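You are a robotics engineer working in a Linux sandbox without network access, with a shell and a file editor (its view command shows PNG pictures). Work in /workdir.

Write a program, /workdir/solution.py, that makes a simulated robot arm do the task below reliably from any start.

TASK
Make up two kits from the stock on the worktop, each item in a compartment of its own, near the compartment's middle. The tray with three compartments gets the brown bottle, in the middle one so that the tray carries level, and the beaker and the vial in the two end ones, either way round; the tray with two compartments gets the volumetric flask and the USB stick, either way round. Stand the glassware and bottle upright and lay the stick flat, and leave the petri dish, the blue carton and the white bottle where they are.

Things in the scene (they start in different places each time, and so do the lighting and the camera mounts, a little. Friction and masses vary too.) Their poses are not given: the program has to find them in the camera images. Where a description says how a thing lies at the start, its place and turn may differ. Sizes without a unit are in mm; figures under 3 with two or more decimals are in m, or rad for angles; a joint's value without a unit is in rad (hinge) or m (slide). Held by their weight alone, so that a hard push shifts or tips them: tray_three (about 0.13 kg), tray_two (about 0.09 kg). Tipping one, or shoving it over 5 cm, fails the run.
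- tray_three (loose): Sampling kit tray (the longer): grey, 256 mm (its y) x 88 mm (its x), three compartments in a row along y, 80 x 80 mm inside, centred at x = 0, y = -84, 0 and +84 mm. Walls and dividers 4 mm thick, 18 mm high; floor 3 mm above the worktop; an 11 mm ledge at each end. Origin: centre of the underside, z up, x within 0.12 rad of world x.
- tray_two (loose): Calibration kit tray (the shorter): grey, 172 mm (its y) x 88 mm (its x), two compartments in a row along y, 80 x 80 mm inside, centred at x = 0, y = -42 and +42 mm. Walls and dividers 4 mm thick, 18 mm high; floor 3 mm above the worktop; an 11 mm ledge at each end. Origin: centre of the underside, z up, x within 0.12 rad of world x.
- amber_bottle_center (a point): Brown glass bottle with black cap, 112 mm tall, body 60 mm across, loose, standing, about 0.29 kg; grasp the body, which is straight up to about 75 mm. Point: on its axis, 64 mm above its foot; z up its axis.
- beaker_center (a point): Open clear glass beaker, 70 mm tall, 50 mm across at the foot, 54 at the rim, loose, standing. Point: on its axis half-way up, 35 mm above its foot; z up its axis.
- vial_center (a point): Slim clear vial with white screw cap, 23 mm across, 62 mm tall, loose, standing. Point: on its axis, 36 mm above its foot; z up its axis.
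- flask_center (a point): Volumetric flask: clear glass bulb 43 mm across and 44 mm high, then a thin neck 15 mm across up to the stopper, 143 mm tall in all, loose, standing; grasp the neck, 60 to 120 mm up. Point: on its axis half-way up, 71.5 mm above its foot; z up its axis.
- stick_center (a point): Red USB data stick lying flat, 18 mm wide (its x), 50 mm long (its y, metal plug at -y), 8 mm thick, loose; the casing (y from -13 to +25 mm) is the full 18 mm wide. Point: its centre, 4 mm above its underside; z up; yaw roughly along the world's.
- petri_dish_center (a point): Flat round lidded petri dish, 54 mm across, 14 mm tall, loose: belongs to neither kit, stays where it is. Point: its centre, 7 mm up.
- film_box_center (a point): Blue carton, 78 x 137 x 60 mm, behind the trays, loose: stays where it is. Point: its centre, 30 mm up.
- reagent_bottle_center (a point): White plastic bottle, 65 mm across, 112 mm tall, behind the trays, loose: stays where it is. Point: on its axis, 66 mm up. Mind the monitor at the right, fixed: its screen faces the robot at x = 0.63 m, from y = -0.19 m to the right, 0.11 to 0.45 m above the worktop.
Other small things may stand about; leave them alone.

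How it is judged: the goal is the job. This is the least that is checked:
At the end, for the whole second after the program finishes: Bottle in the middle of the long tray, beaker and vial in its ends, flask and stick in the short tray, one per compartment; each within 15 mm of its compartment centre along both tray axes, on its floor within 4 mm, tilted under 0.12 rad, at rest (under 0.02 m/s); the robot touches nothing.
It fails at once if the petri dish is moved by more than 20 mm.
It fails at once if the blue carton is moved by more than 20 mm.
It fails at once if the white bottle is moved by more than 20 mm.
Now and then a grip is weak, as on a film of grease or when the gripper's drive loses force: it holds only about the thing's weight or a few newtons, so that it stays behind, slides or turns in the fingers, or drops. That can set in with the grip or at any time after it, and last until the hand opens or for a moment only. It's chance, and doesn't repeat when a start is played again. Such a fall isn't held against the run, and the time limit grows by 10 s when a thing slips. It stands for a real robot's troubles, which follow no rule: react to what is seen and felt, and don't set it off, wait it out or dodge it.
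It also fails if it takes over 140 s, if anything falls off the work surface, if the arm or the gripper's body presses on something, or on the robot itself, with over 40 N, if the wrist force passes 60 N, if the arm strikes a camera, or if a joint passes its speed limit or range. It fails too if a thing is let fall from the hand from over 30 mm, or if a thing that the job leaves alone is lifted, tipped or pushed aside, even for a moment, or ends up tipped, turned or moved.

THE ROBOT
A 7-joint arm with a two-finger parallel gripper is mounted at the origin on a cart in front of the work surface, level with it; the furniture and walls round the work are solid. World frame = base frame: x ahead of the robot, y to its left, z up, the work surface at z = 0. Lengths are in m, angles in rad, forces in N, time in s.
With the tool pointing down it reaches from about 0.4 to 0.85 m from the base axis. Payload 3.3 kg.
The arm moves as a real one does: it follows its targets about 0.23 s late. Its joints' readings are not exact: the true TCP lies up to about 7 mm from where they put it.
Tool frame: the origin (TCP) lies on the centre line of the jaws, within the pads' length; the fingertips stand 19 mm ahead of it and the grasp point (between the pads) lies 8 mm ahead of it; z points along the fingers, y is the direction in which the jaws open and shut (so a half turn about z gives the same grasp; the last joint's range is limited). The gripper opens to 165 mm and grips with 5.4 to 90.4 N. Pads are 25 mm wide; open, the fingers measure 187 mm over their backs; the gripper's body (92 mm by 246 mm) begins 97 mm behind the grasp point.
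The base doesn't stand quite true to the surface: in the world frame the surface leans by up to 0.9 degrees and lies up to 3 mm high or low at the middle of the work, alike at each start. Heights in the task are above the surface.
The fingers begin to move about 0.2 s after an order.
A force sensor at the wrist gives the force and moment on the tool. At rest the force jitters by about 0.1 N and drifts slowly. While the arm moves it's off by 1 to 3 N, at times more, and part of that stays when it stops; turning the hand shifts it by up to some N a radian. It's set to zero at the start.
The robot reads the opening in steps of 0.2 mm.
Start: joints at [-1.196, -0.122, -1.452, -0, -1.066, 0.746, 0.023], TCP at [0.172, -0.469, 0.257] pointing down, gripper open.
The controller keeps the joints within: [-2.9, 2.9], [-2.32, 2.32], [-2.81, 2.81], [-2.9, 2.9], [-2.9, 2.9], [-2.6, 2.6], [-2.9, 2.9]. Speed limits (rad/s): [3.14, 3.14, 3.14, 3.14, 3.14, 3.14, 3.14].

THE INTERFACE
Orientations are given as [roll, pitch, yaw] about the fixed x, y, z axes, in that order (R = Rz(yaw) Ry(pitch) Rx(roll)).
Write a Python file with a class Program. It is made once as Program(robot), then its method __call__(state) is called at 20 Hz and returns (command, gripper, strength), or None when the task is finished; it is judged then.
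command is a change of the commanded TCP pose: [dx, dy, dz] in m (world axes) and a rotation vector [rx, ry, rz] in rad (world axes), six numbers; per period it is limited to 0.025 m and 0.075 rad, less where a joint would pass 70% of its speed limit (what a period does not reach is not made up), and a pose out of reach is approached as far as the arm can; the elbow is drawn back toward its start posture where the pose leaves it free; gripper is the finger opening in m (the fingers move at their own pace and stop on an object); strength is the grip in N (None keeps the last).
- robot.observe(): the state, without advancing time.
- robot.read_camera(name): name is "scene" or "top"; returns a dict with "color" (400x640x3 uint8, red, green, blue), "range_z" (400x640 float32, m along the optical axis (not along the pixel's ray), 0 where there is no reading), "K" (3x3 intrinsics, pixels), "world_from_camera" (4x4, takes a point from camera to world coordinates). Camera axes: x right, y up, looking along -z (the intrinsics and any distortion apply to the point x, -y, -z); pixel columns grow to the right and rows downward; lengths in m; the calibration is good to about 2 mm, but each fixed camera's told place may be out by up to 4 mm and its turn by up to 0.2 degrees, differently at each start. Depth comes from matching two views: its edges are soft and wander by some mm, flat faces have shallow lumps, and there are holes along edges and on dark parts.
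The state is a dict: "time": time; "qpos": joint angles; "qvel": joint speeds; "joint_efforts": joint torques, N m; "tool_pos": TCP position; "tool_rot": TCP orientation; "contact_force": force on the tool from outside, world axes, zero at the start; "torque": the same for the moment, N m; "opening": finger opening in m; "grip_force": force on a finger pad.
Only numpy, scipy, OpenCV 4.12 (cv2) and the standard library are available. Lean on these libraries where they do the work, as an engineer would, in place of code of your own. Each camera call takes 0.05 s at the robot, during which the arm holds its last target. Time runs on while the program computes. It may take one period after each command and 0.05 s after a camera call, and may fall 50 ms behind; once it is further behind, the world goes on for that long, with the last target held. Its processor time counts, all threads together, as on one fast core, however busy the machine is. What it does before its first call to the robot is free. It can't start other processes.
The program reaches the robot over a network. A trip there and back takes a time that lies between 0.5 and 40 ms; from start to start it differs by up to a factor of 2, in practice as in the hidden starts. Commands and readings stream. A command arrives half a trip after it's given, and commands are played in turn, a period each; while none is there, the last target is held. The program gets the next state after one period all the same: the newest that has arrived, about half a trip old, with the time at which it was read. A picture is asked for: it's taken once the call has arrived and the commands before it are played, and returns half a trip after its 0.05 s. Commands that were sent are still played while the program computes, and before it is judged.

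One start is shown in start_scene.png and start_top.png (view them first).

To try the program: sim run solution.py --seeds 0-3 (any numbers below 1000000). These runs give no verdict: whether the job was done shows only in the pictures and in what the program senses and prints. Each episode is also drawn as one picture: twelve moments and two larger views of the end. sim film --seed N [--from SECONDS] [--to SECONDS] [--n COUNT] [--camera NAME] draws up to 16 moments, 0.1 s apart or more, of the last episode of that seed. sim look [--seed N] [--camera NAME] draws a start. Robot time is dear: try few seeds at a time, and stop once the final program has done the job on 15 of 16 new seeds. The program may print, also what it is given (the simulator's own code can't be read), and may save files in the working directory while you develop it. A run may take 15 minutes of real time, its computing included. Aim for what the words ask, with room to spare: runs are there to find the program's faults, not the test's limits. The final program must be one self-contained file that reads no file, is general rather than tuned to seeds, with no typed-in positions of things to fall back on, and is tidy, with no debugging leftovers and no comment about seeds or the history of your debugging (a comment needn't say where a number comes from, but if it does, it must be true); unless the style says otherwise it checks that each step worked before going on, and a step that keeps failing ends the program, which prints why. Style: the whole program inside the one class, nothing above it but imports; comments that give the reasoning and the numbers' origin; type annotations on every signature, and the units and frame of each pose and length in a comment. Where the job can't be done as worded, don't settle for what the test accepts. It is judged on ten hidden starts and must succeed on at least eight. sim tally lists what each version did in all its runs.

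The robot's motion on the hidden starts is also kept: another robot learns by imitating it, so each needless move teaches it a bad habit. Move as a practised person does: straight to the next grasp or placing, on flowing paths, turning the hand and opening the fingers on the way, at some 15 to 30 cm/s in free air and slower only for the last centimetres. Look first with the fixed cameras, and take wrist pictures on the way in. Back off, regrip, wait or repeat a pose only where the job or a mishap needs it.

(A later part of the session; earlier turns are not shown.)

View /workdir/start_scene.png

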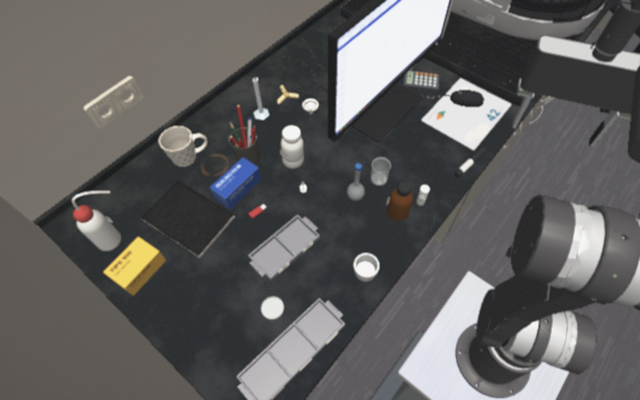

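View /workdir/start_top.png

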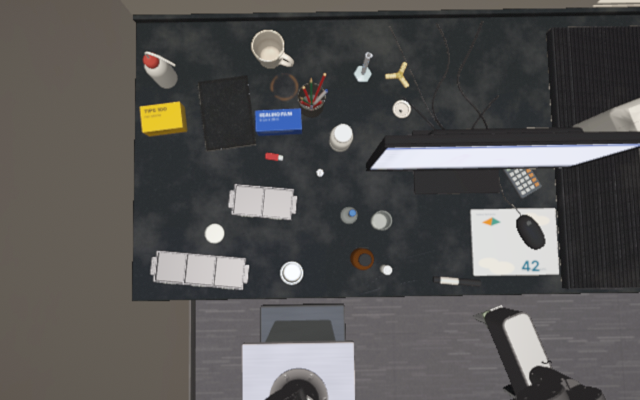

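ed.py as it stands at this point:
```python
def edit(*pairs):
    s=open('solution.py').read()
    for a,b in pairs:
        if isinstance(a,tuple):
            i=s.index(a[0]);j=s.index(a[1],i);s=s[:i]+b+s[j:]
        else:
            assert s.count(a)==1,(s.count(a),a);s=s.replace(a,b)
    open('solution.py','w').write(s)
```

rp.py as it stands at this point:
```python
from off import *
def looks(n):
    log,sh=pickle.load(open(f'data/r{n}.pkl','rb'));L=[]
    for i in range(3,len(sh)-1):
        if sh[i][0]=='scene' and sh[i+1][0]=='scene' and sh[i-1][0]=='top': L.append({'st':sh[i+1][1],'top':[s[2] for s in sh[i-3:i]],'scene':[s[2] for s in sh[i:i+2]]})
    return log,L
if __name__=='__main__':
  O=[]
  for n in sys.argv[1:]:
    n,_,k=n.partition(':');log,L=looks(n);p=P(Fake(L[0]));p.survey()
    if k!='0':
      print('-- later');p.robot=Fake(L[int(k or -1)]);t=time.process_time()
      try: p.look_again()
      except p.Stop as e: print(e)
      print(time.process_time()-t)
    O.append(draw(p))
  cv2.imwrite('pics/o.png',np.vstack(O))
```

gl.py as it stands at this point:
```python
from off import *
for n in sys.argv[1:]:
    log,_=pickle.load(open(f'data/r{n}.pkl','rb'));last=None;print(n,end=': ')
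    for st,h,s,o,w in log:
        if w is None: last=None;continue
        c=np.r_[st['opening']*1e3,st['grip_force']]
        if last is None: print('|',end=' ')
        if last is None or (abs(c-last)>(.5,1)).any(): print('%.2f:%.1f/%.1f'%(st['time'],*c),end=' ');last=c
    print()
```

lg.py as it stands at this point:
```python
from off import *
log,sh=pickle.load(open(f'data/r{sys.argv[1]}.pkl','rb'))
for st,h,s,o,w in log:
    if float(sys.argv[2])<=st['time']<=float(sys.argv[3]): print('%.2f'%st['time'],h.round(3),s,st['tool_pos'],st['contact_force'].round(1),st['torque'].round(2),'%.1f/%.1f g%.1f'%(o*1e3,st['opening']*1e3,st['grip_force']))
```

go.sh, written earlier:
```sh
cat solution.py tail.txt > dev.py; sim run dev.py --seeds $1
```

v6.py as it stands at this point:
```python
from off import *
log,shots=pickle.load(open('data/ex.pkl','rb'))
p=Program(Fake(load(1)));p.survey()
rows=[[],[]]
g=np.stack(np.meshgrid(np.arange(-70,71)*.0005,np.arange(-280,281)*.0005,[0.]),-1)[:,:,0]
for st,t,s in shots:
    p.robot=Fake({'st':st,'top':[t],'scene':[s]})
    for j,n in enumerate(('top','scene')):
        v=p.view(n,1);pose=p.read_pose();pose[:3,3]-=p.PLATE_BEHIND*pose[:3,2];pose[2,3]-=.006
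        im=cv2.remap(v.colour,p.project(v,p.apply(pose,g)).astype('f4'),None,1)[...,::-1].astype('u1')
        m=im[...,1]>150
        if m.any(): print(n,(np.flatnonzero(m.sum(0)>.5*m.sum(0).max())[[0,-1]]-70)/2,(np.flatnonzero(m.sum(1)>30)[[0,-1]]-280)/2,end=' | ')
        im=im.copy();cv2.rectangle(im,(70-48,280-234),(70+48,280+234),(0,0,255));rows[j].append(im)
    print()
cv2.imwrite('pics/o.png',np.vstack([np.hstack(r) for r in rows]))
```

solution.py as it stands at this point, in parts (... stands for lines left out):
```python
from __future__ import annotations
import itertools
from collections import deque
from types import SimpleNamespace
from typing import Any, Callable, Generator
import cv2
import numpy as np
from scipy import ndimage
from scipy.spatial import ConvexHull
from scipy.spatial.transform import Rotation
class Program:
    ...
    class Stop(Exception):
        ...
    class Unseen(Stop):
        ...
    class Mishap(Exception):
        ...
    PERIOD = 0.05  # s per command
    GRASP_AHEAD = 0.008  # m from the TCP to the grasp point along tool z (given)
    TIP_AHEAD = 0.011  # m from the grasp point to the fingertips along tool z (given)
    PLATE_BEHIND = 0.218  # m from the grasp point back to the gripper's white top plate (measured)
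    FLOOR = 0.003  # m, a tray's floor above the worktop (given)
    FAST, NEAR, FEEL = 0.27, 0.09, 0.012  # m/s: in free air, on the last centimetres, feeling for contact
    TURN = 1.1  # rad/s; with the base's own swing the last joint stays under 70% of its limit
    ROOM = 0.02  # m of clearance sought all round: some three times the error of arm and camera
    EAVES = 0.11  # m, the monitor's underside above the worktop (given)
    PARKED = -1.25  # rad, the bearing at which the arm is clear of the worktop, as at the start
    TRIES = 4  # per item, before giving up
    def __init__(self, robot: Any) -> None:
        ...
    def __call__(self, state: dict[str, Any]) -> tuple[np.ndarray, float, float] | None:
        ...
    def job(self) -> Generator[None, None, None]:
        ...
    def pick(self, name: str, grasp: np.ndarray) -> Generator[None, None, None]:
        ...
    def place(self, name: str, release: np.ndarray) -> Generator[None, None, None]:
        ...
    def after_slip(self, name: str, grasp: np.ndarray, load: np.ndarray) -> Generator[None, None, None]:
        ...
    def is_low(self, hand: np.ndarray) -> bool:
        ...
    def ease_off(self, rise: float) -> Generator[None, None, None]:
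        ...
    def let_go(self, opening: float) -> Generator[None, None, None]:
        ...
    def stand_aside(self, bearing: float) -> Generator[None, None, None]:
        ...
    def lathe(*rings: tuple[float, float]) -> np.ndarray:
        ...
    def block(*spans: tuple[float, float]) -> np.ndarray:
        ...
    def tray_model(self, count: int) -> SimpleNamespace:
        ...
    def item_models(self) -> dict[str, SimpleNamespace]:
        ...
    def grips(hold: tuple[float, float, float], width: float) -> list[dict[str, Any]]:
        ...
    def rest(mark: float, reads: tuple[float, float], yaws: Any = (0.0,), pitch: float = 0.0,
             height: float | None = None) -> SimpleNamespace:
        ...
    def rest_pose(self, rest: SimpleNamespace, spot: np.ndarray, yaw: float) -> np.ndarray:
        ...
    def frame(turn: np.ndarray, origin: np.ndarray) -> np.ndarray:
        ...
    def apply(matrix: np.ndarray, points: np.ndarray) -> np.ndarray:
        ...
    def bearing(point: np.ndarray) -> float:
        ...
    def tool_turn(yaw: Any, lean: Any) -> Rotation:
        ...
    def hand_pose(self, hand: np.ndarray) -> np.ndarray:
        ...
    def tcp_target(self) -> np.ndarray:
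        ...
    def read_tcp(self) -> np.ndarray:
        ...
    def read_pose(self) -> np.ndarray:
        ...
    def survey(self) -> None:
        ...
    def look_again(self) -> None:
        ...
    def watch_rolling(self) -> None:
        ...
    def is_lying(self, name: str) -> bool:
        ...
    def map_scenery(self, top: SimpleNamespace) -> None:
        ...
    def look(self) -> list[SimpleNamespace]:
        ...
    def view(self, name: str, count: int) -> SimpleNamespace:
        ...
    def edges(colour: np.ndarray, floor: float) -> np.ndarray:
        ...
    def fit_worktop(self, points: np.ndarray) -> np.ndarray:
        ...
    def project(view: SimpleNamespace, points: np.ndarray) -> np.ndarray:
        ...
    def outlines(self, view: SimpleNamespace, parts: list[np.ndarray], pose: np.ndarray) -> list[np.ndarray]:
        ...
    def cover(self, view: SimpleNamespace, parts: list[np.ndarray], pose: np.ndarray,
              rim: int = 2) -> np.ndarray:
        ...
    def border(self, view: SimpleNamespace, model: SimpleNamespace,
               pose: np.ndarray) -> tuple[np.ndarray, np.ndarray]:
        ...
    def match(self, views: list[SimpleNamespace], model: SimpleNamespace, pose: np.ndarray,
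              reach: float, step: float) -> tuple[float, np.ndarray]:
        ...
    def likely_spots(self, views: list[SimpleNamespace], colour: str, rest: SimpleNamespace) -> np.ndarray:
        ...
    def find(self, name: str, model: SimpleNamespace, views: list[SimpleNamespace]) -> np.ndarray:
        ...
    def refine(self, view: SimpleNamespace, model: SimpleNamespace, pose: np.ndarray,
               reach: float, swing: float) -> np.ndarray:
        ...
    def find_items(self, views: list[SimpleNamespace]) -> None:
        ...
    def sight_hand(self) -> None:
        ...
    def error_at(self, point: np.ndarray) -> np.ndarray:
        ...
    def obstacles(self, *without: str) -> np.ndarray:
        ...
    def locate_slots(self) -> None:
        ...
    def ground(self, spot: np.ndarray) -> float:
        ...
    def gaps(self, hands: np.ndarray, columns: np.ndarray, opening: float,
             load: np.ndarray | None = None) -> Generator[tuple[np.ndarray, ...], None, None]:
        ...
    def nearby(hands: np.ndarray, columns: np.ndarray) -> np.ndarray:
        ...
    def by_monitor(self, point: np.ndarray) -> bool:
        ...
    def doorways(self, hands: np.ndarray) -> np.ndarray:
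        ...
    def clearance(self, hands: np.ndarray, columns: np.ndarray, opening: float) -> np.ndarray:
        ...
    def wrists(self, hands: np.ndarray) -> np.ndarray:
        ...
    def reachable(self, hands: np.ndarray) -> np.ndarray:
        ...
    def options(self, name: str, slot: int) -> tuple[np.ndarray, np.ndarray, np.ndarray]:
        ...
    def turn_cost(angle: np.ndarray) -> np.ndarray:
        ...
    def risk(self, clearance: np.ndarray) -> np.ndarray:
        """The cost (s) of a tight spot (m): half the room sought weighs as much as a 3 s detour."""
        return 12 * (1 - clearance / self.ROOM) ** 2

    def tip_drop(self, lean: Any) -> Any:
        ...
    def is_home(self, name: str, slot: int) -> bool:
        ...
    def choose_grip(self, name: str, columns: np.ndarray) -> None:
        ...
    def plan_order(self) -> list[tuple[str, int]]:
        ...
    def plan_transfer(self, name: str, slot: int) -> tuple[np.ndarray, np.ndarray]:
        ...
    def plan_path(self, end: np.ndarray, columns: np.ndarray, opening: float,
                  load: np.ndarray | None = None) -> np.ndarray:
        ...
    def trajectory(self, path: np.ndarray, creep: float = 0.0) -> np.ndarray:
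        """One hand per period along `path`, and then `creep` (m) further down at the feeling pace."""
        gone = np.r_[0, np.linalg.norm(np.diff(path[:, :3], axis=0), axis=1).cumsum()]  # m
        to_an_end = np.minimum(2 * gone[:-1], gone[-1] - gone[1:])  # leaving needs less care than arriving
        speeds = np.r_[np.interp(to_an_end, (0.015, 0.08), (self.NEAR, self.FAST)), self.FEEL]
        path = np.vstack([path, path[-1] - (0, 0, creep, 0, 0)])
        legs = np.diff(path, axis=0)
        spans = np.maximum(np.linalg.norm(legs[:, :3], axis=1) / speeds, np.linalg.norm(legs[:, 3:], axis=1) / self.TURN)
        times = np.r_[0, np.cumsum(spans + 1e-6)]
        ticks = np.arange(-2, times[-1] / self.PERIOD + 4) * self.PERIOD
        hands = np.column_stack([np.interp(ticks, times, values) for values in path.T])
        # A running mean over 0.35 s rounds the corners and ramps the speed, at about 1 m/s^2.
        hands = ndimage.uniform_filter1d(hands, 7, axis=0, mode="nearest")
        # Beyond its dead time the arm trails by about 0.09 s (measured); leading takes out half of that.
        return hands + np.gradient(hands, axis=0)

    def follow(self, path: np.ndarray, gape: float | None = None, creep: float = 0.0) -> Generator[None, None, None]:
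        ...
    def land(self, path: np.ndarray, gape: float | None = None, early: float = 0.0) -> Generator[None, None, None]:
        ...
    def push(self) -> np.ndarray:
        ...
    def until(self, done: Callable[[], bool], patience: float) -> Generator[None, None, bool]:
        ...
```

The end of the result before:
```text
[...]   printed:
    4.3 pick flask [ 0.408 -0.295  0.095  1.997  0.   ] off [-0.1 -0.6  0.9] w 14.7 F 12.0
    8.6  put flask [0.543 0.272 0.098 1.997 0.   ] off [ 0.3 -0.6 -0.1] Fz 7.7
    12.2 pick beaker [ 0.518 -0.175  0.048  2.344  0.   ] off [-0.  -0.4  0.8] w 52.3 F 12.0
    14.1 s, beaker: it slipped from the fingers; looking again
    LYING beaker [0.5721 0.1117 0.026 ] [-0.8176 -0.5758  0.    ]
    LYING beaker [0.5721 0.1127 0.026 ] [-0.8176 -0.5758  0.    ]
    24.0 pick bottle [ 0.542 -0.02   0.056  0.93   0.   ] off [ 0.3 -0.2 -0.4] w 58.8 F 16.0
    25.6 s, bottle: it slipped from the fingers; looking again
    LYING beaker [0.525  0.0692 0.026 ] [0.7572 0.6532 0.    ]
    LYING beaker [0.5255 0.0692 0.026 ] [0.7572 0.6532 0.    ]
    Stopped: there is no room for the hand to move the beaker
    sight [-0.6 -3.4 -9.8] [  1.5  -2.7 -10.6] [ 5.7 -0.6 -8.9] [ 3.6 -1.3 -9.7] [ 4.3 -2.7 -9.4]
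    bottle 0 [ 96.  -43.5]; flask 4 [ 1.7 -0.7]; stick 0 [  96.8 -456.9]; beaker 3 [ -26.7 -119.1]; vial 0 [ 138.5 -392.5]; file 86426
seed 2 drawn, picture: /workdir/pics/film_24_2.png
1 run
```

```bash
cd /workdir; python3 - <<'E'
from ed import edit
edit(("weighs as much as a 3 s detour.","weighs like a 3 s detour."),
("        return 12 * (1 - clearance / self.ROOM) ** 2\n","        return 12 * (1 - clearance / self.ROOM) ** 2 + 100 * (clearance < 0.002) + 1000 * (clearance < 0)\n"),
("        spans = np.maximum(np.linalg.norm(legs[:, :3], axis=1) / speeds, np.linalg.norm(legs[:, 3:], axis=1) / self.TURN)\n",
"""        turning = self.TURN / (1 + path[1:, 4] ** 2)  # rad/s; a leaning hand swings the whole arm round
        spans = np.maximum(np.linalg.norm(legs[:, :3], axis=1) / speeds, np.linalg.norm(legs[:, 3:], axis=1) / turning)
"""))
E
sed -i 's/pickle.dump((s.log,s.robot.shots)/pickle.dump((s.log,s.robot.shots[:34])/' tail.txt
python3 - <<'E'
from rp import *
log,L=looks(86426);p=P(Fake(L[0]));p.survey();p.robot=Fake(L[-1]);p.look_again();cv2.imwrite('pics/o.png',draw(p));p.hand=log[-1][1]
for n,sl in p.plan_order():
    g,r=p.plan_transfer(n,sl);it=p.items[n];print(n,g,r,p.clearance(g[None],p.obstacles(n),it.gape),p.clearance(r[None],p.obstacles(n),it.loose))
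    p.plan_path(g,p.obstacles(),it.gape);p.hand=g;ih=np.linalg.inv(p.hand_pose(g))@p.poses[n];p.plan_path(r,p.obstacles(n),it.width,p.apply(ih,it.points));p.hand=r;p.poses[n]=p.hand_pose(r)@ih
E
```

View /workdir/pics/o.png

```bash
cd /workdir; sh go.sh 100-103 | grep -v sight
```

```text
  long tray [0.381  0.2225 0.    ] up 1.0 n 168 best 0.78 other 0.60
   match 0.79 [-0.003  0.002]
  short tray [0.5475 0.23   0.    ] up 1.0 n 56 best 0.73 other 0.46
   match 0.74 [-0.006  0.002]
  bottle [ 0.542  -0.0205  0.    ] up 1.0 n 7 best 0.71 other 0.27
  flask [ 0.408 -0.295  0.   ] up 1.0 n 4 best 0.64 other 0.29
  stick [ 0.4766 -0.3193  0.    ] up 1.0 n 64 best 0.68 other 0.39
  beaker [ 0.5175 -0.1745  0.    ] up 1.0 n 27 best 0.74 other 0.48
  vial [ 0.5185 -0.254   0.    ] up 1.0 n 15 best 0.77 other 0.46
   match 0.42 [-0.0013 -0.0034]
   match 0.26 [ 0.0171 -0.0086]
   match 0.28 [ 0.0143 -0.0057]
   match 0.28 [-0.0114 -0.0143]
   match 0.3 [-0.0057  0.0057]
   match 0.33 [-0.0029  0.0057]
   match 0.38 [-0.0029 -0.0114]
   match 0.44 [-0. -0.]
   match 0.63 [-0. -0.]
   match 0.83 [-0. -0.]
   match 0.64 [-0. -0.]
   match 0.45 [ 0.0029 -0.    ]
   match 0.35 [-0.     -0.0057]
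   match 0.34 [-0.0029 -0.0057]
   match 0.3 [-0.0029 -0.0057]
   match 0.29 [0.0114 0.0057]
   match 0.26 [0.0143 0.0057]
   match 0.26 [0.02   0.0057]
   match 0.33 [ 0.0029 -0.0343]
   match 0.32 [ 0.0029 -0.0343]
   match 0.34 [-0.     -0.0029]
   match 0.35 [ 0.0029 -0.0057]
   match 0.37 [-0.     -0.0143]
   match 0.41 [-0.     -0.0029]
   match 0.49 [-0.0029 -0.    ]
   match 0.64 [-0. -0.]
   match 0.75 [-0. -0.]
   match 0.65 [-0. -0.]
   match 0.47 [-0. -0.]
   match 0.38 [-0.0057 -0.0029]
   match 0.38 [-0.0086 -0.0057]
   match 0.36 [-0.0086 -0.0086]
   match 0.34 [-0.0114 -0.0086]
   match 0.34 [-0.0143 -0.0086]
   match 0.33 [-0.0143 -0.0086]
  bottle [0.476 0.095 0.   ] up 1.0 n 8 best 0.61 other 0.21
  flask [0.5445 0.271  0.003 ] up 1.0 n 2 best 0.50 other 0.00
  stick [ 0.4767 -0.3184  0.    ] up 1.0 n 64 best 0.56 other 0.34
  beaker [0.5255 0.0692 0.026 ] up 0.0 n 494 best 0.57 other 0.55
  vial [ 0.5185 -0.254   0.    ] up 1.0 n 5 best 0.69 other 0.29
Traceback (most recent call last):
  File "<stdin>", line 4, in <module>
  File "/workdir/solution.py", line 820, in plan_transfer
    raise self.Stop(f"there is no room for the hand to move the {name}")
solution.Program.Stop: there is no room for the hand to move the beaker
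```

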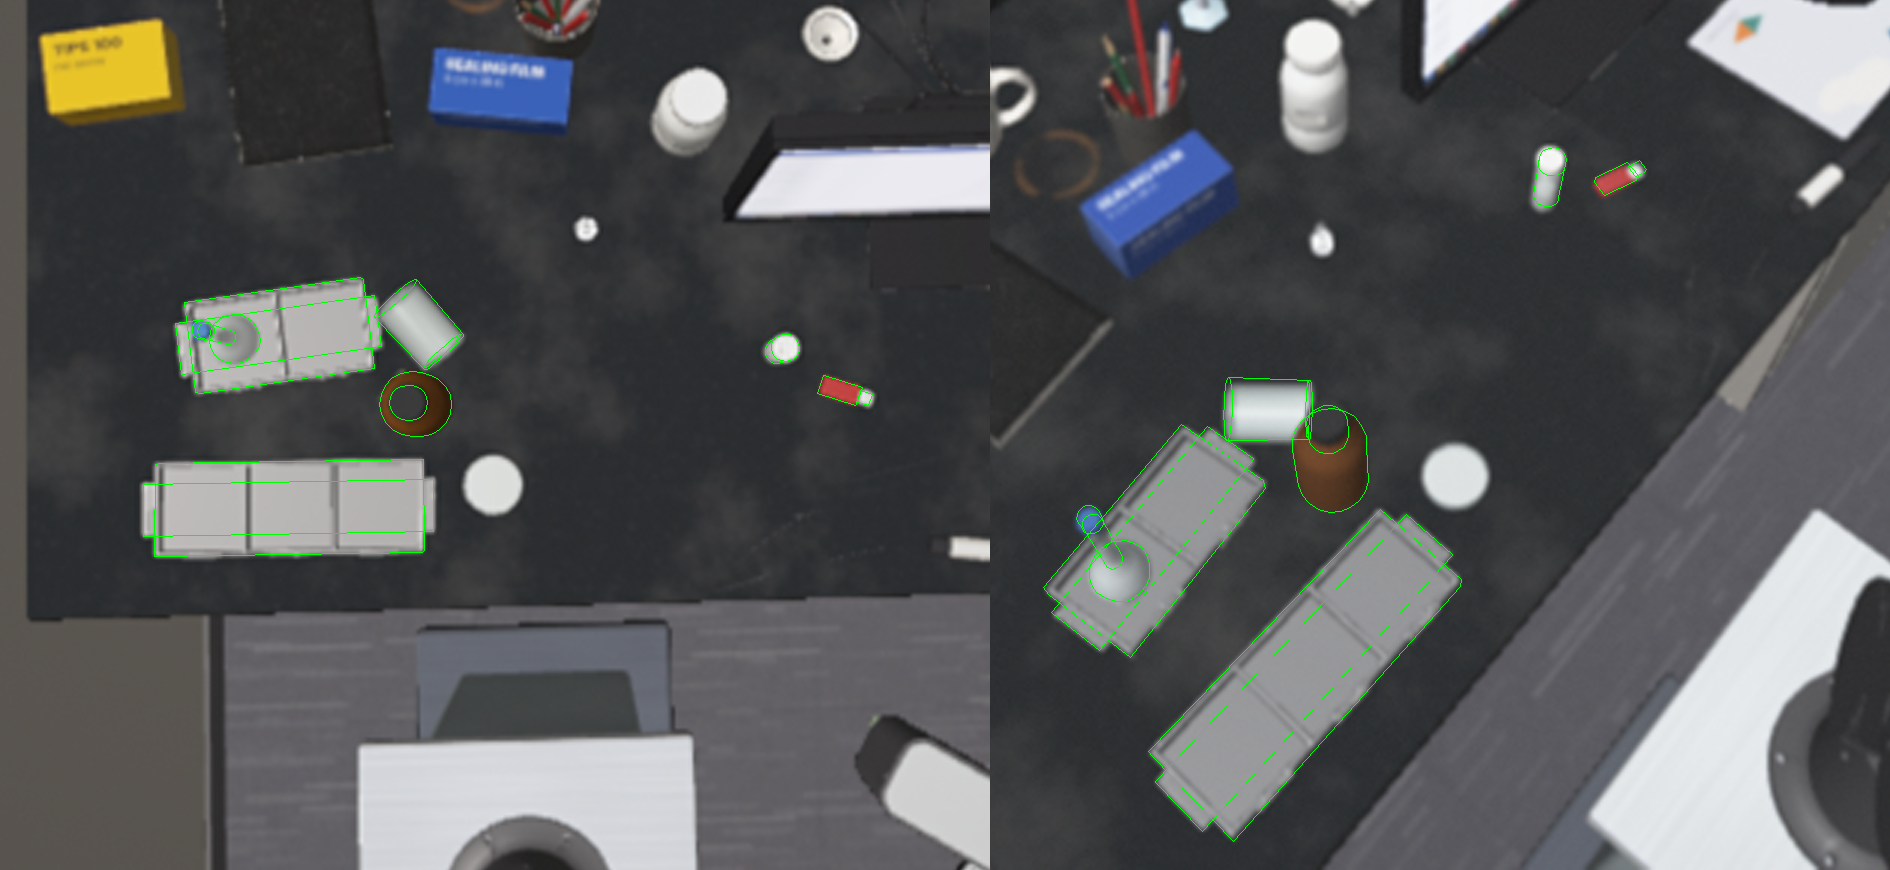

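```text
seed 100: ran (43.73 s, 1.84 s of it while the program computed)
  peaks (forces smoothed over 0.04 s; joint_speed as a share of its limit): {'wrist_N': 11.54, 'joint_speed': 0.27}
  printed:
    5.7 pick stick [ 0.46  -0.421  0.012  1.89   0.   ] off [ 0.1  0.8 -3.5] w 17.9 F 12.2
    10.5  put stick [0.512 0.207 0.015 1.452 0.   ] off [-2.3  0.9 -1.5] Fz 11.0
    13.2 pick flask [0.582 0.051 0.095 1.452 0.   ] off [ 0.2  0.1 -0.1] w 14.7 F 12.0
    16.0  put flask [0.521 0.287 0.098 1.452 0.   ] off [ 1.   0.2 -0.8] Fz 10.7
    19.4 pick vial [ 0.543 -0.102  0.042  1.52   0.   ] off [ 0.2  0.  -0. ] w 22.7 F 12.0
    22.5  put vial [0.365 0.169 0.045 1.52  0.   ] off [ 1.2  0.  -0.8] Fz 9.1
    25.9 pick bottle [ 0.428 -0.199  0.056  1.52   0.   ] off [ 0.6 -0.1  0. ] w 59.0 F 16.0
    29.7  put bottle [0.357 0.252 0.059 1.52  0.   ] off [1.1 0.5 0. ] Fz 8.8
    33.8 pick beaker [ 0.442 -0.321  0.048  1.52   0.   ] off [ 1.   1.  -0.2] w 52.3 F 12.0
    38.7  put beaker [0.348 0.336 0.051 1.52  0.   ] off [ 0.9  0.9 -0.6] Fz 9.4
    Both kits are complete after 42.0 s.
    bottle 1 [-0.5 -2. ]; flask 4 [-6.3 -4.3]; stick 3 [-2.5 -5.2]; beaker 2 [-0.6 -4. ]; vial 0 [-1.9  0. ]; file 3674
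seed 101: ran (31.42 s, 1.44 s of it while the program computed)
  peaks (forces smoothed over 0.04 s; joint_speed as a share of its limit): {'wrist_N': 36.11, 'joint_speed': 0.23}
  printed:
    4.8 pick vial [ 0.509 -0.376  0.042  2.94   0.   ] off [ 0.1 -0.2  0.3] w 22.7 F 12.0
    8.3  put vial [ 0.615 -0.     0.045  2.94   0.   ] off [ 0.4 -1.   0.8] Fz 6.7
    11.4 pick beaker [ 0.511 -0.261  0.048  2.94   0.   ] off [ 0.2  0.1 -0.3] w 52.1 F 12.0
    15.0  put beaker [0.596 0.166 0.051 2.94  0.   ] off [ 1.1 -0.4  0.5] Fz 9.7
    18.3 pick flask [ 0.418 -0.166  0.095  2.91   0.   ] off [ 0.3  0.1 -0.2] w 14.7 F 12.0
    21.6  put flask [0.408 0.201 0.098 2.91  0.   ] off [ 1.2 -0.1 -0.1] Fz 11.0
    25.5 pick bottle [ 0.335 -0.303  0.056  2.626  0.   ] off [ 0.5  0.6 -0.1] w 59.0 F 16.0
    30.0  put bottle [0.606 0.083 0.059 2.469 0.   ] off [ 0.6 -1.2 -3.9] Fz 34.8
    Stopped: the hand ran into something unseen
    bottle 1 [-0.  0.]; flask 3 [0. 0.]; stick 0 [ -91.7 -129.7]; beaker 2 [-0.  0.]; vial 0 [0. 0.]; file 63722
seed 102: ran (49.6 s, 2.23 s of it while the program computed)
  peaks (forces smoothed over 0.04 s; joint_speed as a share of its limit): {'wrist_N': 9.72, 'joint_speed': 0.34}
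  printed:
    4.6 pick bottle [ 0.412 -0.332  0.056  1.885  0.   ] off [ 0.2 -0.2  0.3] w 59.1 F 16.0
    8.7  put bottle [0.62  0.134 0.059 1.885 0.   ] off [ 0.5 -0.1 -0.4] Fz 3.2
    13.2 pick stick [ 0.453 -0.257  0.012  2.283  0.   ] off [-0.8  1.2 -1.3] w 17.9 F 12.0
    17.0  put stick [0.465 0.174 0.015 3.054 0.   ] off [-0.3 -1.5  0.4] Fz 9.0
    20.1 pick beaker [ 0.441 -0.15   0.048  3.613  0.   ] off [ 0.1 -0.   0.2] w 52.3 F 12.0
    23.5  put beaker [0.62  0.05  0.051 4.084 0.   ] off [ 0.8 -0.9  0.9] Fz 9.6
    26.0 pick flask [ 0.532 -0.087  0.095  3.997  0.   ] off [ 0.2 -0.  -0.2] w 14.7 F 11.9
    29.4  put flask [0.476 0.257 0.098 3.997 0.   ] off [ 0.5 -0.1 -1.8] Fz 8.6
    32.2 pick vial [0.488 0.045 0.042 3.927 0.   ] off [ 0.2  0.  -0. ] w 22.7 F 12.0
    35.3  put vial [0.62  0.218 0.045 3.927 0.   ] off [ 0.5 -0.1  0.5] Fz 7.4
    42.6 pick flask [0.475 0.254 0.098 3.049 0.   ] off [-0.9  0.2 -0.3] w 14.7 F 11.9
    44.5  put flask [0.476 0.266 0.098 3.049 0.   ] off [-0.7  0.6 -0.5] Fz 8.0
    Both kits are complete after 47.9 s.
    bottle 1 [ 0. -1.]; flask 4 [-0.4 -2.4]; stick 3 [ 2.4 -2.3]; beaker 0 [-1.  -1.5]; vial 2 [1. 2.]; file 86882
seed 103: ran (43.23 s, 1.77 s of it while the program computed)
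  peaks (forces smoothed over 0.04 s; joint_speed as a share of its limit): {'wrist_N': 11.05, 'joint_speed': 0.26}
  printed:
    4.5 pick vial [ 0.447 -0.436  0.042  1.972  0.   ] off [ 0.1 -0.3 -0. ] w 22.7 F 12.0
    9.3  put vial [0.538 0.212 0.045 1.972 0.   ] off [ 0.4 -0.  -3.4] Fz 7.6
    12.3 pick flask [ 0.508 -0.061  0.095  1.922  0.   ] off [ 0.2 -0.  -0. ] w 14.7 F 12.0
    15.0  put flask [0.421 0.114 0.098 1.922 0.   ] off [ 1.4 -0.4 -1. ] Fz 11.1
    18.3 pick bottle [ 0.56  -0.186  0.056  2.444  0.3  ] off [0.6 0.1 0. ] w 59.1 F 16.0
    22.3  put bottle [0.53  0.296 0.059 2.444 0.3  ] off [ 1.2  0.6 -1.5] Fz 7.1
    26.9 pick stick [ 0.472 -0.177  0.012  1.571  0.   ] off [-0.9  1.3 -0.3] w 17.9 F 12.0
    30.1  put stick [0.424 0.035 0.015 1.608 0.   ] off [-1.  -0.6 -2.5] Fz 10.8
    32.9 pick beaker [ 0.418 -0.248  0.048  1.658  0.   ] off [ 0.2 -0.1 -0.1] w 52.1 F 12.0
    37.5  put beaker [0.523 0.38  0.051 1.658 0.   ] off [0.5 0.2 0.8] Fz 6.8
    Both kits are complete after 41.4 s.
    bottle 1 [1.5 0.5]; flask 4 [-0.7 -1. ]; stick 3 [-3.1 -2.5]; beaker 2 [-0.7 -1.6]; vial 0 [-3.8  0.6]; file 84472
seed 100 drawn, picture: /workdir/pics/film_28_100.png
seed 101 drawn, picture: /workdir/pics/film_28_101.png
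seed 102 drawn, picture: /workdir/pics/film_28_102.png
seed 103 drawn, picture: /workdir/pics/film_28_103.png
4 run
```

```bash
cd /workdir; wc -l solution.py; python3 gl.py 63722 86882; python3 lg.py 63722 28.2 31.5 | awk 'NR%2'; echo; python3 lg.py 86882 15.8 17.5| awk 'NR%2';echo; python3 lg.py 86882 27.6 29.9| awk 'NR%2'
cat > tr.py <<'E'
from rp import *
for n in sys.argv[1:]:
    log,L=looks(n);sh=pickle.load(open(f'data/r{n}.pkl','rb'))[1];p=Program(Fake(L[0]));p.survey();print(n)
    for c,st,fr in sh[6:]:
        if c=='top' and st['tool_pos'][1]<0.05:
            p.robot=Fake({'st':st,'top':[fr]});v=p.view('top',1);print('  %.1f'%st['time'],[(p.match([v],t,p.poses[m],.02,.001)[1]*1e3).round() for m,t in p.trays.items()])
E
python3 tr.py 86882 3674 63722; sim film --seed 101 --from 28.4 --to 31.4 --n 6
```

View /workdir/pics/film_28_101.png

```text
928 solution.py
63722: | 4.83:22.7/12.0 | 11.38:52.1/12.0 | 18.29:14.7/12.0 | 25.49:59.0/16.0 25.69:58.2/16.2 
86882: | 4.61:59.1/16.0 | 13.22:17.9/12.0 | 20.06:52.3/12.0 | 26.04:14.7/11.9 | 32.18:22.7/12.0 | 42.60:14.7/11.9 
28.24 [0.606 0.083 0.064 2.469 0.   ] [0.6053 0.0869 0.0728] [0.6049 0.0856 0.0955] [-0.6 -1.1 -2.1] [ 0.05 -0.    0.05] 0.0/57.8 g16.0
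28.34 [0.606 0.083 0.062 2.469 0.   ] [0.6054 0.0869 0.0705] [0.6065 0.085  0.0876] [ 0.4 -2.7 12.1] [-0.51 -0.01  0.06] 0.0/57.8 g16.1
28.44 [0.606 0.083 0.061 2.469 0.   ] [0.6054 0.0869 0.0696] [0.6115 0.0807 0.085 ] [ 0.4 -8.1 24.8] [-1.7  -0.17  0.04] 0.0/57.8 g16.1
28.54 [0.606 0.083 0.06  2.469 0.   ] [0.6054 0.0869 0.0684] [0.6114 0.0802 0.0843] [-2.9 -6.4 33.1] [-1.73  0.46  0.02] 0.0/57.8 g16.2
28.64 [0.606 0.083 0.058 2.469 0.   ] [0.6054 0.0869 0.0672] [0.6114 0.0803 0.0836] [-3.5 -5.4 34.7] [-1.42  0.79  0.03] 0.0/58.0 g16.2
28.74 [0.606 0.083 0.057 2.469 0.   ] [0.6054 0.0869 0.066 ] [0.6113 0.0803 0.0819] [-4.5 -4.9 33.6] [-1.19  0.85  0.05] 0.0/58.0 g16.2
28.84 [0.606 0.083 0.056 2.469 0.   ] [0.6054 0.0869 0.0648] [0.6112 0.0803 0.0805] [-4.8 -4.  33.4] [-1.08  0.87  0.04] 0.0/58.0 g16.2
28.94 [0.606 0.083 0.055 2.469 0.   ] [0.6055 0.0869 0.0636] [0.6112 0.0804 0.0792] [-4.1 -3.9 33.6] [-1.06  0.87  0.04] 0.0/58.0 g16.2
29.04 [0.606 0.083 0.054 2.469 0.   ] [0.6055 0.0869 0.0626] [0.6112 0.0804 0.0779] [-4.9 -3.4 33.9] [-1.06  0.89  0.04] 0.0/58.0 g16.2
29.14 [0.606 0.083 0.053 2.469 0.   ] [0.6055 0.0869 0.0621] [0.6112 0.0804 0.0767] [-4.6 -3.6 34. ] [-1.06  0.92  0.06] 0.0/58.0 g16.2
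29.24 [0.606 0.083 0.053 2.469 0.   ] [0.6055 0.0869 0.0618] [0.6111 0.0804 0.0756] [-4.9 -4.  33.6] [-1.06  0.91  0.05] 0.0/58.2 g16.2
29.34 [0.606 0.083 0.053 2.469 0.   ] [0.6055 0.0869 0.0618] [0.6111 0.0804 0.0747] [-4.7 -3.9 33.5] [-1.05  0.91  0.06] 0.0/58.2 g16.2
29.44 [0.606 0.083 0.053 2.469 0.   ] [0.6055 0.0869 0.0618] [0.6111 0.0804 0.0742] [-4.8 -3.8 33.5] [-1.07  0.92  0.04] 0.0/58.2 g16.2
29.54 [0.606 0.083 0.053 2.469 0.   ] [0.6055 0.0869 0.0618] [0.6111 0.0804 0.0739] [-5.  -3.7 33.9] [-1.07  0.94  0.05] 0.0/58.2 g16.2
29.64 [0.606 0.083 0.053 2.469 0.   ] [0.6055 0.0869 0.0618] [0.6111 0.0804 0.0739] [-5.3 -3.7 34.5] [-1.08  0.99  0.04] 80.0/58.2 g16.2
29.74 [0.606 0.083 0.053 2.469 0.   ] [0.6055 0.0869 0.0618] [0.6111 0.0804 0.0739] [-5.6 -3.9 34.7] [-1.08  1.06  0.05] 80.0/58.2 g16.2
29.84 [0.606 0.083 0.053 2.469 0.   ] [0.6055 0.0869 0.0618] [0.6116 0.081  0.0725] [ 0.9 -3.   3.4] [-0.2  -0.04  0.05] 80.0/60.1 g0.0
30.10 [0.606 0.083 0.055 2.469 0.   ] [0.6055 0.0869 0.0637] [0.6052 0.086  0.062 ] [-0.7 -0.7  0.1] [0.02 0.01 0.07] 80.0/79.8 g0.0

15.82 [0.465 0.174 0.022 3.054 0.   ] [0.4595 0.1743 0.0276] [0.4595 0.1713 0.0525] [ 0.8 -0.  -1.5] [0.07 0.03 0.02] 0.0/17.9 g12.0
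15.92 [0.465 0.174 0.019 3.054 0.   ] [0.4595 0.1743 0.0241] [0.4594 0.1729 0.0422] [ 0.6 -0.6 -0.5] [ 0.03  0.02 -0.01] 0.0/17.9 g12.0
16.02 [0.465 0.174 0.017 3.054 0.   ] [0.4595 0.1743 0.0228] [0.4593 0.1734 0.0343] [ 0.8 -0.  -0. ] [ 0.01  0.02 -0.01] 0.0/17.9 g12.0
16.12 [0.465 0.174 0.016 3.054 0.   ] [0.4595 0.1743 0.0217] [0.4595 0.1733 0.0288] [-0.3 -1.  -0.6] [0.01 0.04 0.01] 0.0/17.9 g12.0
16.22 [0.465 0.174 0.015 3.054 0.   ] [0.4596 0.1743 0.0205] [0.46   0.1725 0.0255] [-0.6 -0.  -0.4] [ 0.04  0.02 -0.01] 0.0/17.9 g12.0
16.32 [0.465 0.174 0.014 3.054 0.   ] [0.4596 0.1743 0.0193] [0.4602 0.1726 0.0235] [-0.4 -0.4 -0. ] [-0.    0.05  0.02] 0.0/17.9 g12.0
16.42 [0.465 0.174 0.013 3.054 0.   ] [0.4596 0.1743 0.0181] [0.4601 0.1731 0.022 ] [ 0.8 -0.1  0.1] [0.01 0.02 0.  ] 0.0/17.9 g12.0
16.52 [0.465 0.174 0.017 3.054 0.   ] [0.4595 0.1743 0.0221] [0.46   0.1735 0.0211] [ 0.2 -1.   4. ] [-0.18 -0.02  0.01] 0.0/17.9 g12.0
16.62 [0.465 0.174 0.017 3.054 0.   ] [0.4595 0.1743 0.0221] [0.46   0.1735 0.021 ] [ 0.  -1.2  9. ] [-0.3   0.07  0.01] 0.0/17.9 g12.0
16.72 [0.465 0.174 0.017 3.054 0.   ] [0.4595 0.1743 0.0221] [0.46   0.1735 0.021 ] [ 0.2 -1.6  8.9] [-0.33  0.08 -0.  ] 38.0/17.9 g12.0
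16.82 [0.465 0.174 0.017 3.054 0.   ] [0.4595 0.1743 0.0221] [0.46   0.1735 0.021 ] [ 0.7 -1.6  8.3] [-0.3  -0.1  -0.01] 38.0/17.9 g12.0
16.92 [0.465 0.174 0.017 3.054 0.   ] [0.4595 0.1743 0.0221] [0.46   0.1735 0.021 ] [ 0.8 -1.3  8.1] [-0.3  -0.08  0.01] 38.0/17.9 g12.0
17.08 [0.465 0.174 0.02  3.054 0.   ] [0.4595 0.1743 0.0256] [0.4592 0.1729 0.021 ] [-0.4 -2.8  7.4] [-0.45  0.03 -0.02] 38.0/36.1 g3.9
17.18 [0.465 0.174 0.027 3.054 0.   ] [0.4594 0.1744 0.0324] [0.4591 0.173  0.021 ] [-0.1 -0.9  4.6] [-0.21 -0.06 -0.04] 38.0/37.8 g3.5
17.28 [0.465 0.173 0.04  3.055 0.   ] [0.4592 0.1736 0.0451] [0.459  0.1733 0.0215] [ 0.8 -0.1 -1.1] [ 0.04 -0.03 -0.  ] 38.0/37.9 g0.0
17.38 [0.464 0.168 0.058 3.064 0.   ] [0.4586 0.1687 0.0631] [0.4579 0.1733 0.0261] [ 0.   0.2 -0.6] [ 0.02  0.03 -0.  ] 38.0/37.9 g0.0
17.48 [0.464 0.158 0.077 3.081 0.   ] [0.4577 0.1588 0.0825] [0.4581 0.1734 0.036 ] [ 0.   0.5 -1.4] [ 0.02  0.   -0.02] 38.0/37.9 g0.0

27.64 [0.482 0.222 0.15  3.997 0.   ] [0.4758 0.222  0.1566] [0.4872 0.1536 0.1831] [-0.8  0.5 -1.2] [-0.01  0.03 -0.  ] 0.0/14.7 g12.0
27.74 [0.479 0.24  0.143 3.997 0.   ] [0.4727 0.2408 0.1498] [0.4831 0.1786 0.1759] [-1.3 -0.7 -0.3] [ 0.02  0.04 -0.01] 0.0/14.7 g12.0
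27.84 [0.477 0.252 0.135 3.997 0.   ] [0.4709 0.2519 0.1418] [0.4797 0.2029 0.1684] [-0.1 -0.8 -1.6] [ 0.02  0.05 -0.  ] 0.0/14.7 g12.0
27.94 [0.476 0.257 0.126 3.997 0.   ] [0.4702 0.2572 0.1334] [0.4761 0.2256 0.161 ] [ 1.2  2.1 -0.2] [0.37 0.17 0.01] 0.0/14.7 g12.0
28.04 [0.476 0.258 0.117 3.997 0.   ] [0.4701 0.2581 0.1238] [0.4734 0.2412 0.1532] [ 0.1  1.9 -0.6] [ 0.12  0.05 -0.  ] 0.0/14.7 g12.0
28.14 [0.476 0.257 0.109 3.997 0.   ] [0.4703 0.2576 0.1157] [0.4717 0.2508 0.1437] [-0.6  2.8 -1.1] [ 0.11  0.04 -0.01] 0.0/14.7 g12.0
28.24 [0.476 0.257 0.104 3.997 0.   ] [0.4704 0.2575 0.1107] [0.4708 0.255  0.1334] [-1.5  1.1  0. ] [0.08 0.03 0.01] 0.0/14.7 g12.0
28.34 [0.476 0.257 0.101 3.997 0.   ] [0.4704 0.2575 0.1078] [0.4704 0.2562 0.1239] [-0.3 -0.3 -1.8] [ 0.01  0.03 -0.01] 0.0/14.7 g12.0
28.44 [0.476 0.257 0.1   3.997 0.   ] [0.4704 0.2575 0.1069] [0.4703 0.2565 0.1167] [-0.3 -0.2 -0.7] [0.02 0.03 0.  ] 0.0/14.7 g12.0
28.54 [0.476 0.257 0.099 3.997 0.   ] [0.4704 0.2575 0.1057] [0.4707 0.2561 0.1119] [-0.8 -0.4 -1.3] [0.02 0.04 0.01] 0.0/14.7 g12.0
28.64 [0.476 0.257 0.098 3.997 0.   ] [0.4704 0.2575 0.1045] [0.4714 0.2552 0.1091] [ 0.  -1.2 -0.7] [-0.12 -0.05 -0.01] 0.0/14.7 g12.0
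28.74 [0.476 0.257 0.096 3.997 0.   ] [0.4705 0.2575 0.1033] [0.4713 0.2558 0.1074] [ 0.2 -0.5 -0.9] [ 0.    0.03 -0.01] 0.0/14.7 g12.0
28.84 [0.476 0.257 0.095 3.997 0.   ] [0.4705 0.2575 0.1021] [0.4711 0.2564 0.1059] [ 0.2 -0.4 -1.6] [0.01 0.03 0.01] 0.0/14.7 g12.0
28.94 [0.476 0.257 0.094 3.997 0.   ] [0.4705 0.2575 0.1009] [0.4709 0.2568 0.1046] [-0.  -0.5 -1. ] [ 0.01  0.02 -0.02] 0.0/14.7 g12.0
29.04 [0.476 0.257 0.093 3.997 0.   ] [0.4705 0.2575 0.0998] [0.4708 0.257  0.1036] [ 0.6 -1.   2.4] [-0.13 -0.03  0.01] 0.0/14.7 g12.0
29.14 [0.476 0.257 0.097 3.997 0.   ] [0.4705 0.2575 0.1035] [0.4708 0.257  0.1035] [ 0.7 -1.4  7.2] [-0.28 -0.1  -0.01] 35.0/14.7 g12.0
29.24 [0.476 0.257 0.097 3.997 0.   ] [0.4705 0.2575 0.1035] [0.4709 0.257  0.1035] [ 0.3 -1.7  8.6] [-0.38 -0.02  0.  ] 35.0/14.7 g12.0
29.34 [0.476 0.257 0.099 3.997 0.   ] [0.4704 0.2575 0.1055] [0.4709 0.2572 0.1031] [-0.3  0.2 -2.1] [ 0.01  0.04 -0.  ] 35.0/17.7 g0.0
29.52 [0.476 0.257 0.103 3.997 0.   ] [0.4704 0.2575 0.1098] [0.4713 0.2577 0.103 ] [ 0.2 -0.3 -0.8] [-0.01  0.03 -0.  ] 35.0/34.4 g0.0
29.62 [0.476 0.257 0.112 3.997 0.   ] [0.4703 0.2576 0.1184] [0.4704 0.2574 0.1029] [-0.1  0.1 -0.7] [ 0.02 -0.   -0.  ] 35.0/35.0 g0.0
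29.72 [0.476 0.257 0.126 3.997 0.   ] [0.4701 0.2576 0.1332] [0.4686 0.2564 0.1046] [-0.3 -0.4 -1.1] [-0.01  0.04  0.01] 35.0/35.0 g0.0
29.82 [0.476 0.257 0.146 3.997 0.   ] [0.4698 0.2575 0.1529] [0.4685 0.2564 0.1111] [ 0.6 -0.7 -1. ] [ 0.01  0.03 -0.01] 35.0/35.0 g0.0
86882
  4.5 [array([0., 0.]), array([0., 0.])]
  13.1 [array([0., 0.]), array([0., 0.])]
  19.9 [array([0., 0.]), array([0., 9.])]
  25.9 [array([0., 0.]), array([0., 9.])]
  32.0 [array([0., 0.]), array([0., 9.])]
  38.5 [array([0., 0.]), array([0., 9.])]
  38.5 [array([0., 0.]), array([0., 9.])]
  38.6 [array([0., 0.]), array([0., 9.])]
  47.6 [array([0., 0.]), array([0., 9.])]
  47.7 [array([0., 0.]), array([0., 9.])]
  47.7 [array([0., 0.]), array([0., 9.])]
3674
  5.6 [array([0., 0.]), array([0., 0.])]
  19.3 [array([0., 0.]), array([5., 0.])]
  25.7 [array([0., 0.]), array([5., 0.])]
  33.6 [array([0., 0.]), array([5., 0.])]
  41.7 [array([0., 0.]), array([5., 0.])]
  41.8 [array([0., 0.]), array([5., 0.])]
  41.8 [array([0., 0.]), array([5., 0.])]
63722
  4.7 [array([0., 0.]), array([0., 0.])]
  8.3 [array([-1.,  0.]), array([0., 0.])]
  11.2 [array([0., 0.]), array([0., 0.])]
  18.1 [array([0., 0.]), array([0., 0.])]
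  25.3 [array([0., 0.]), array([0., 0.])]
picture: /workdir/pics/part_2_101.png
```

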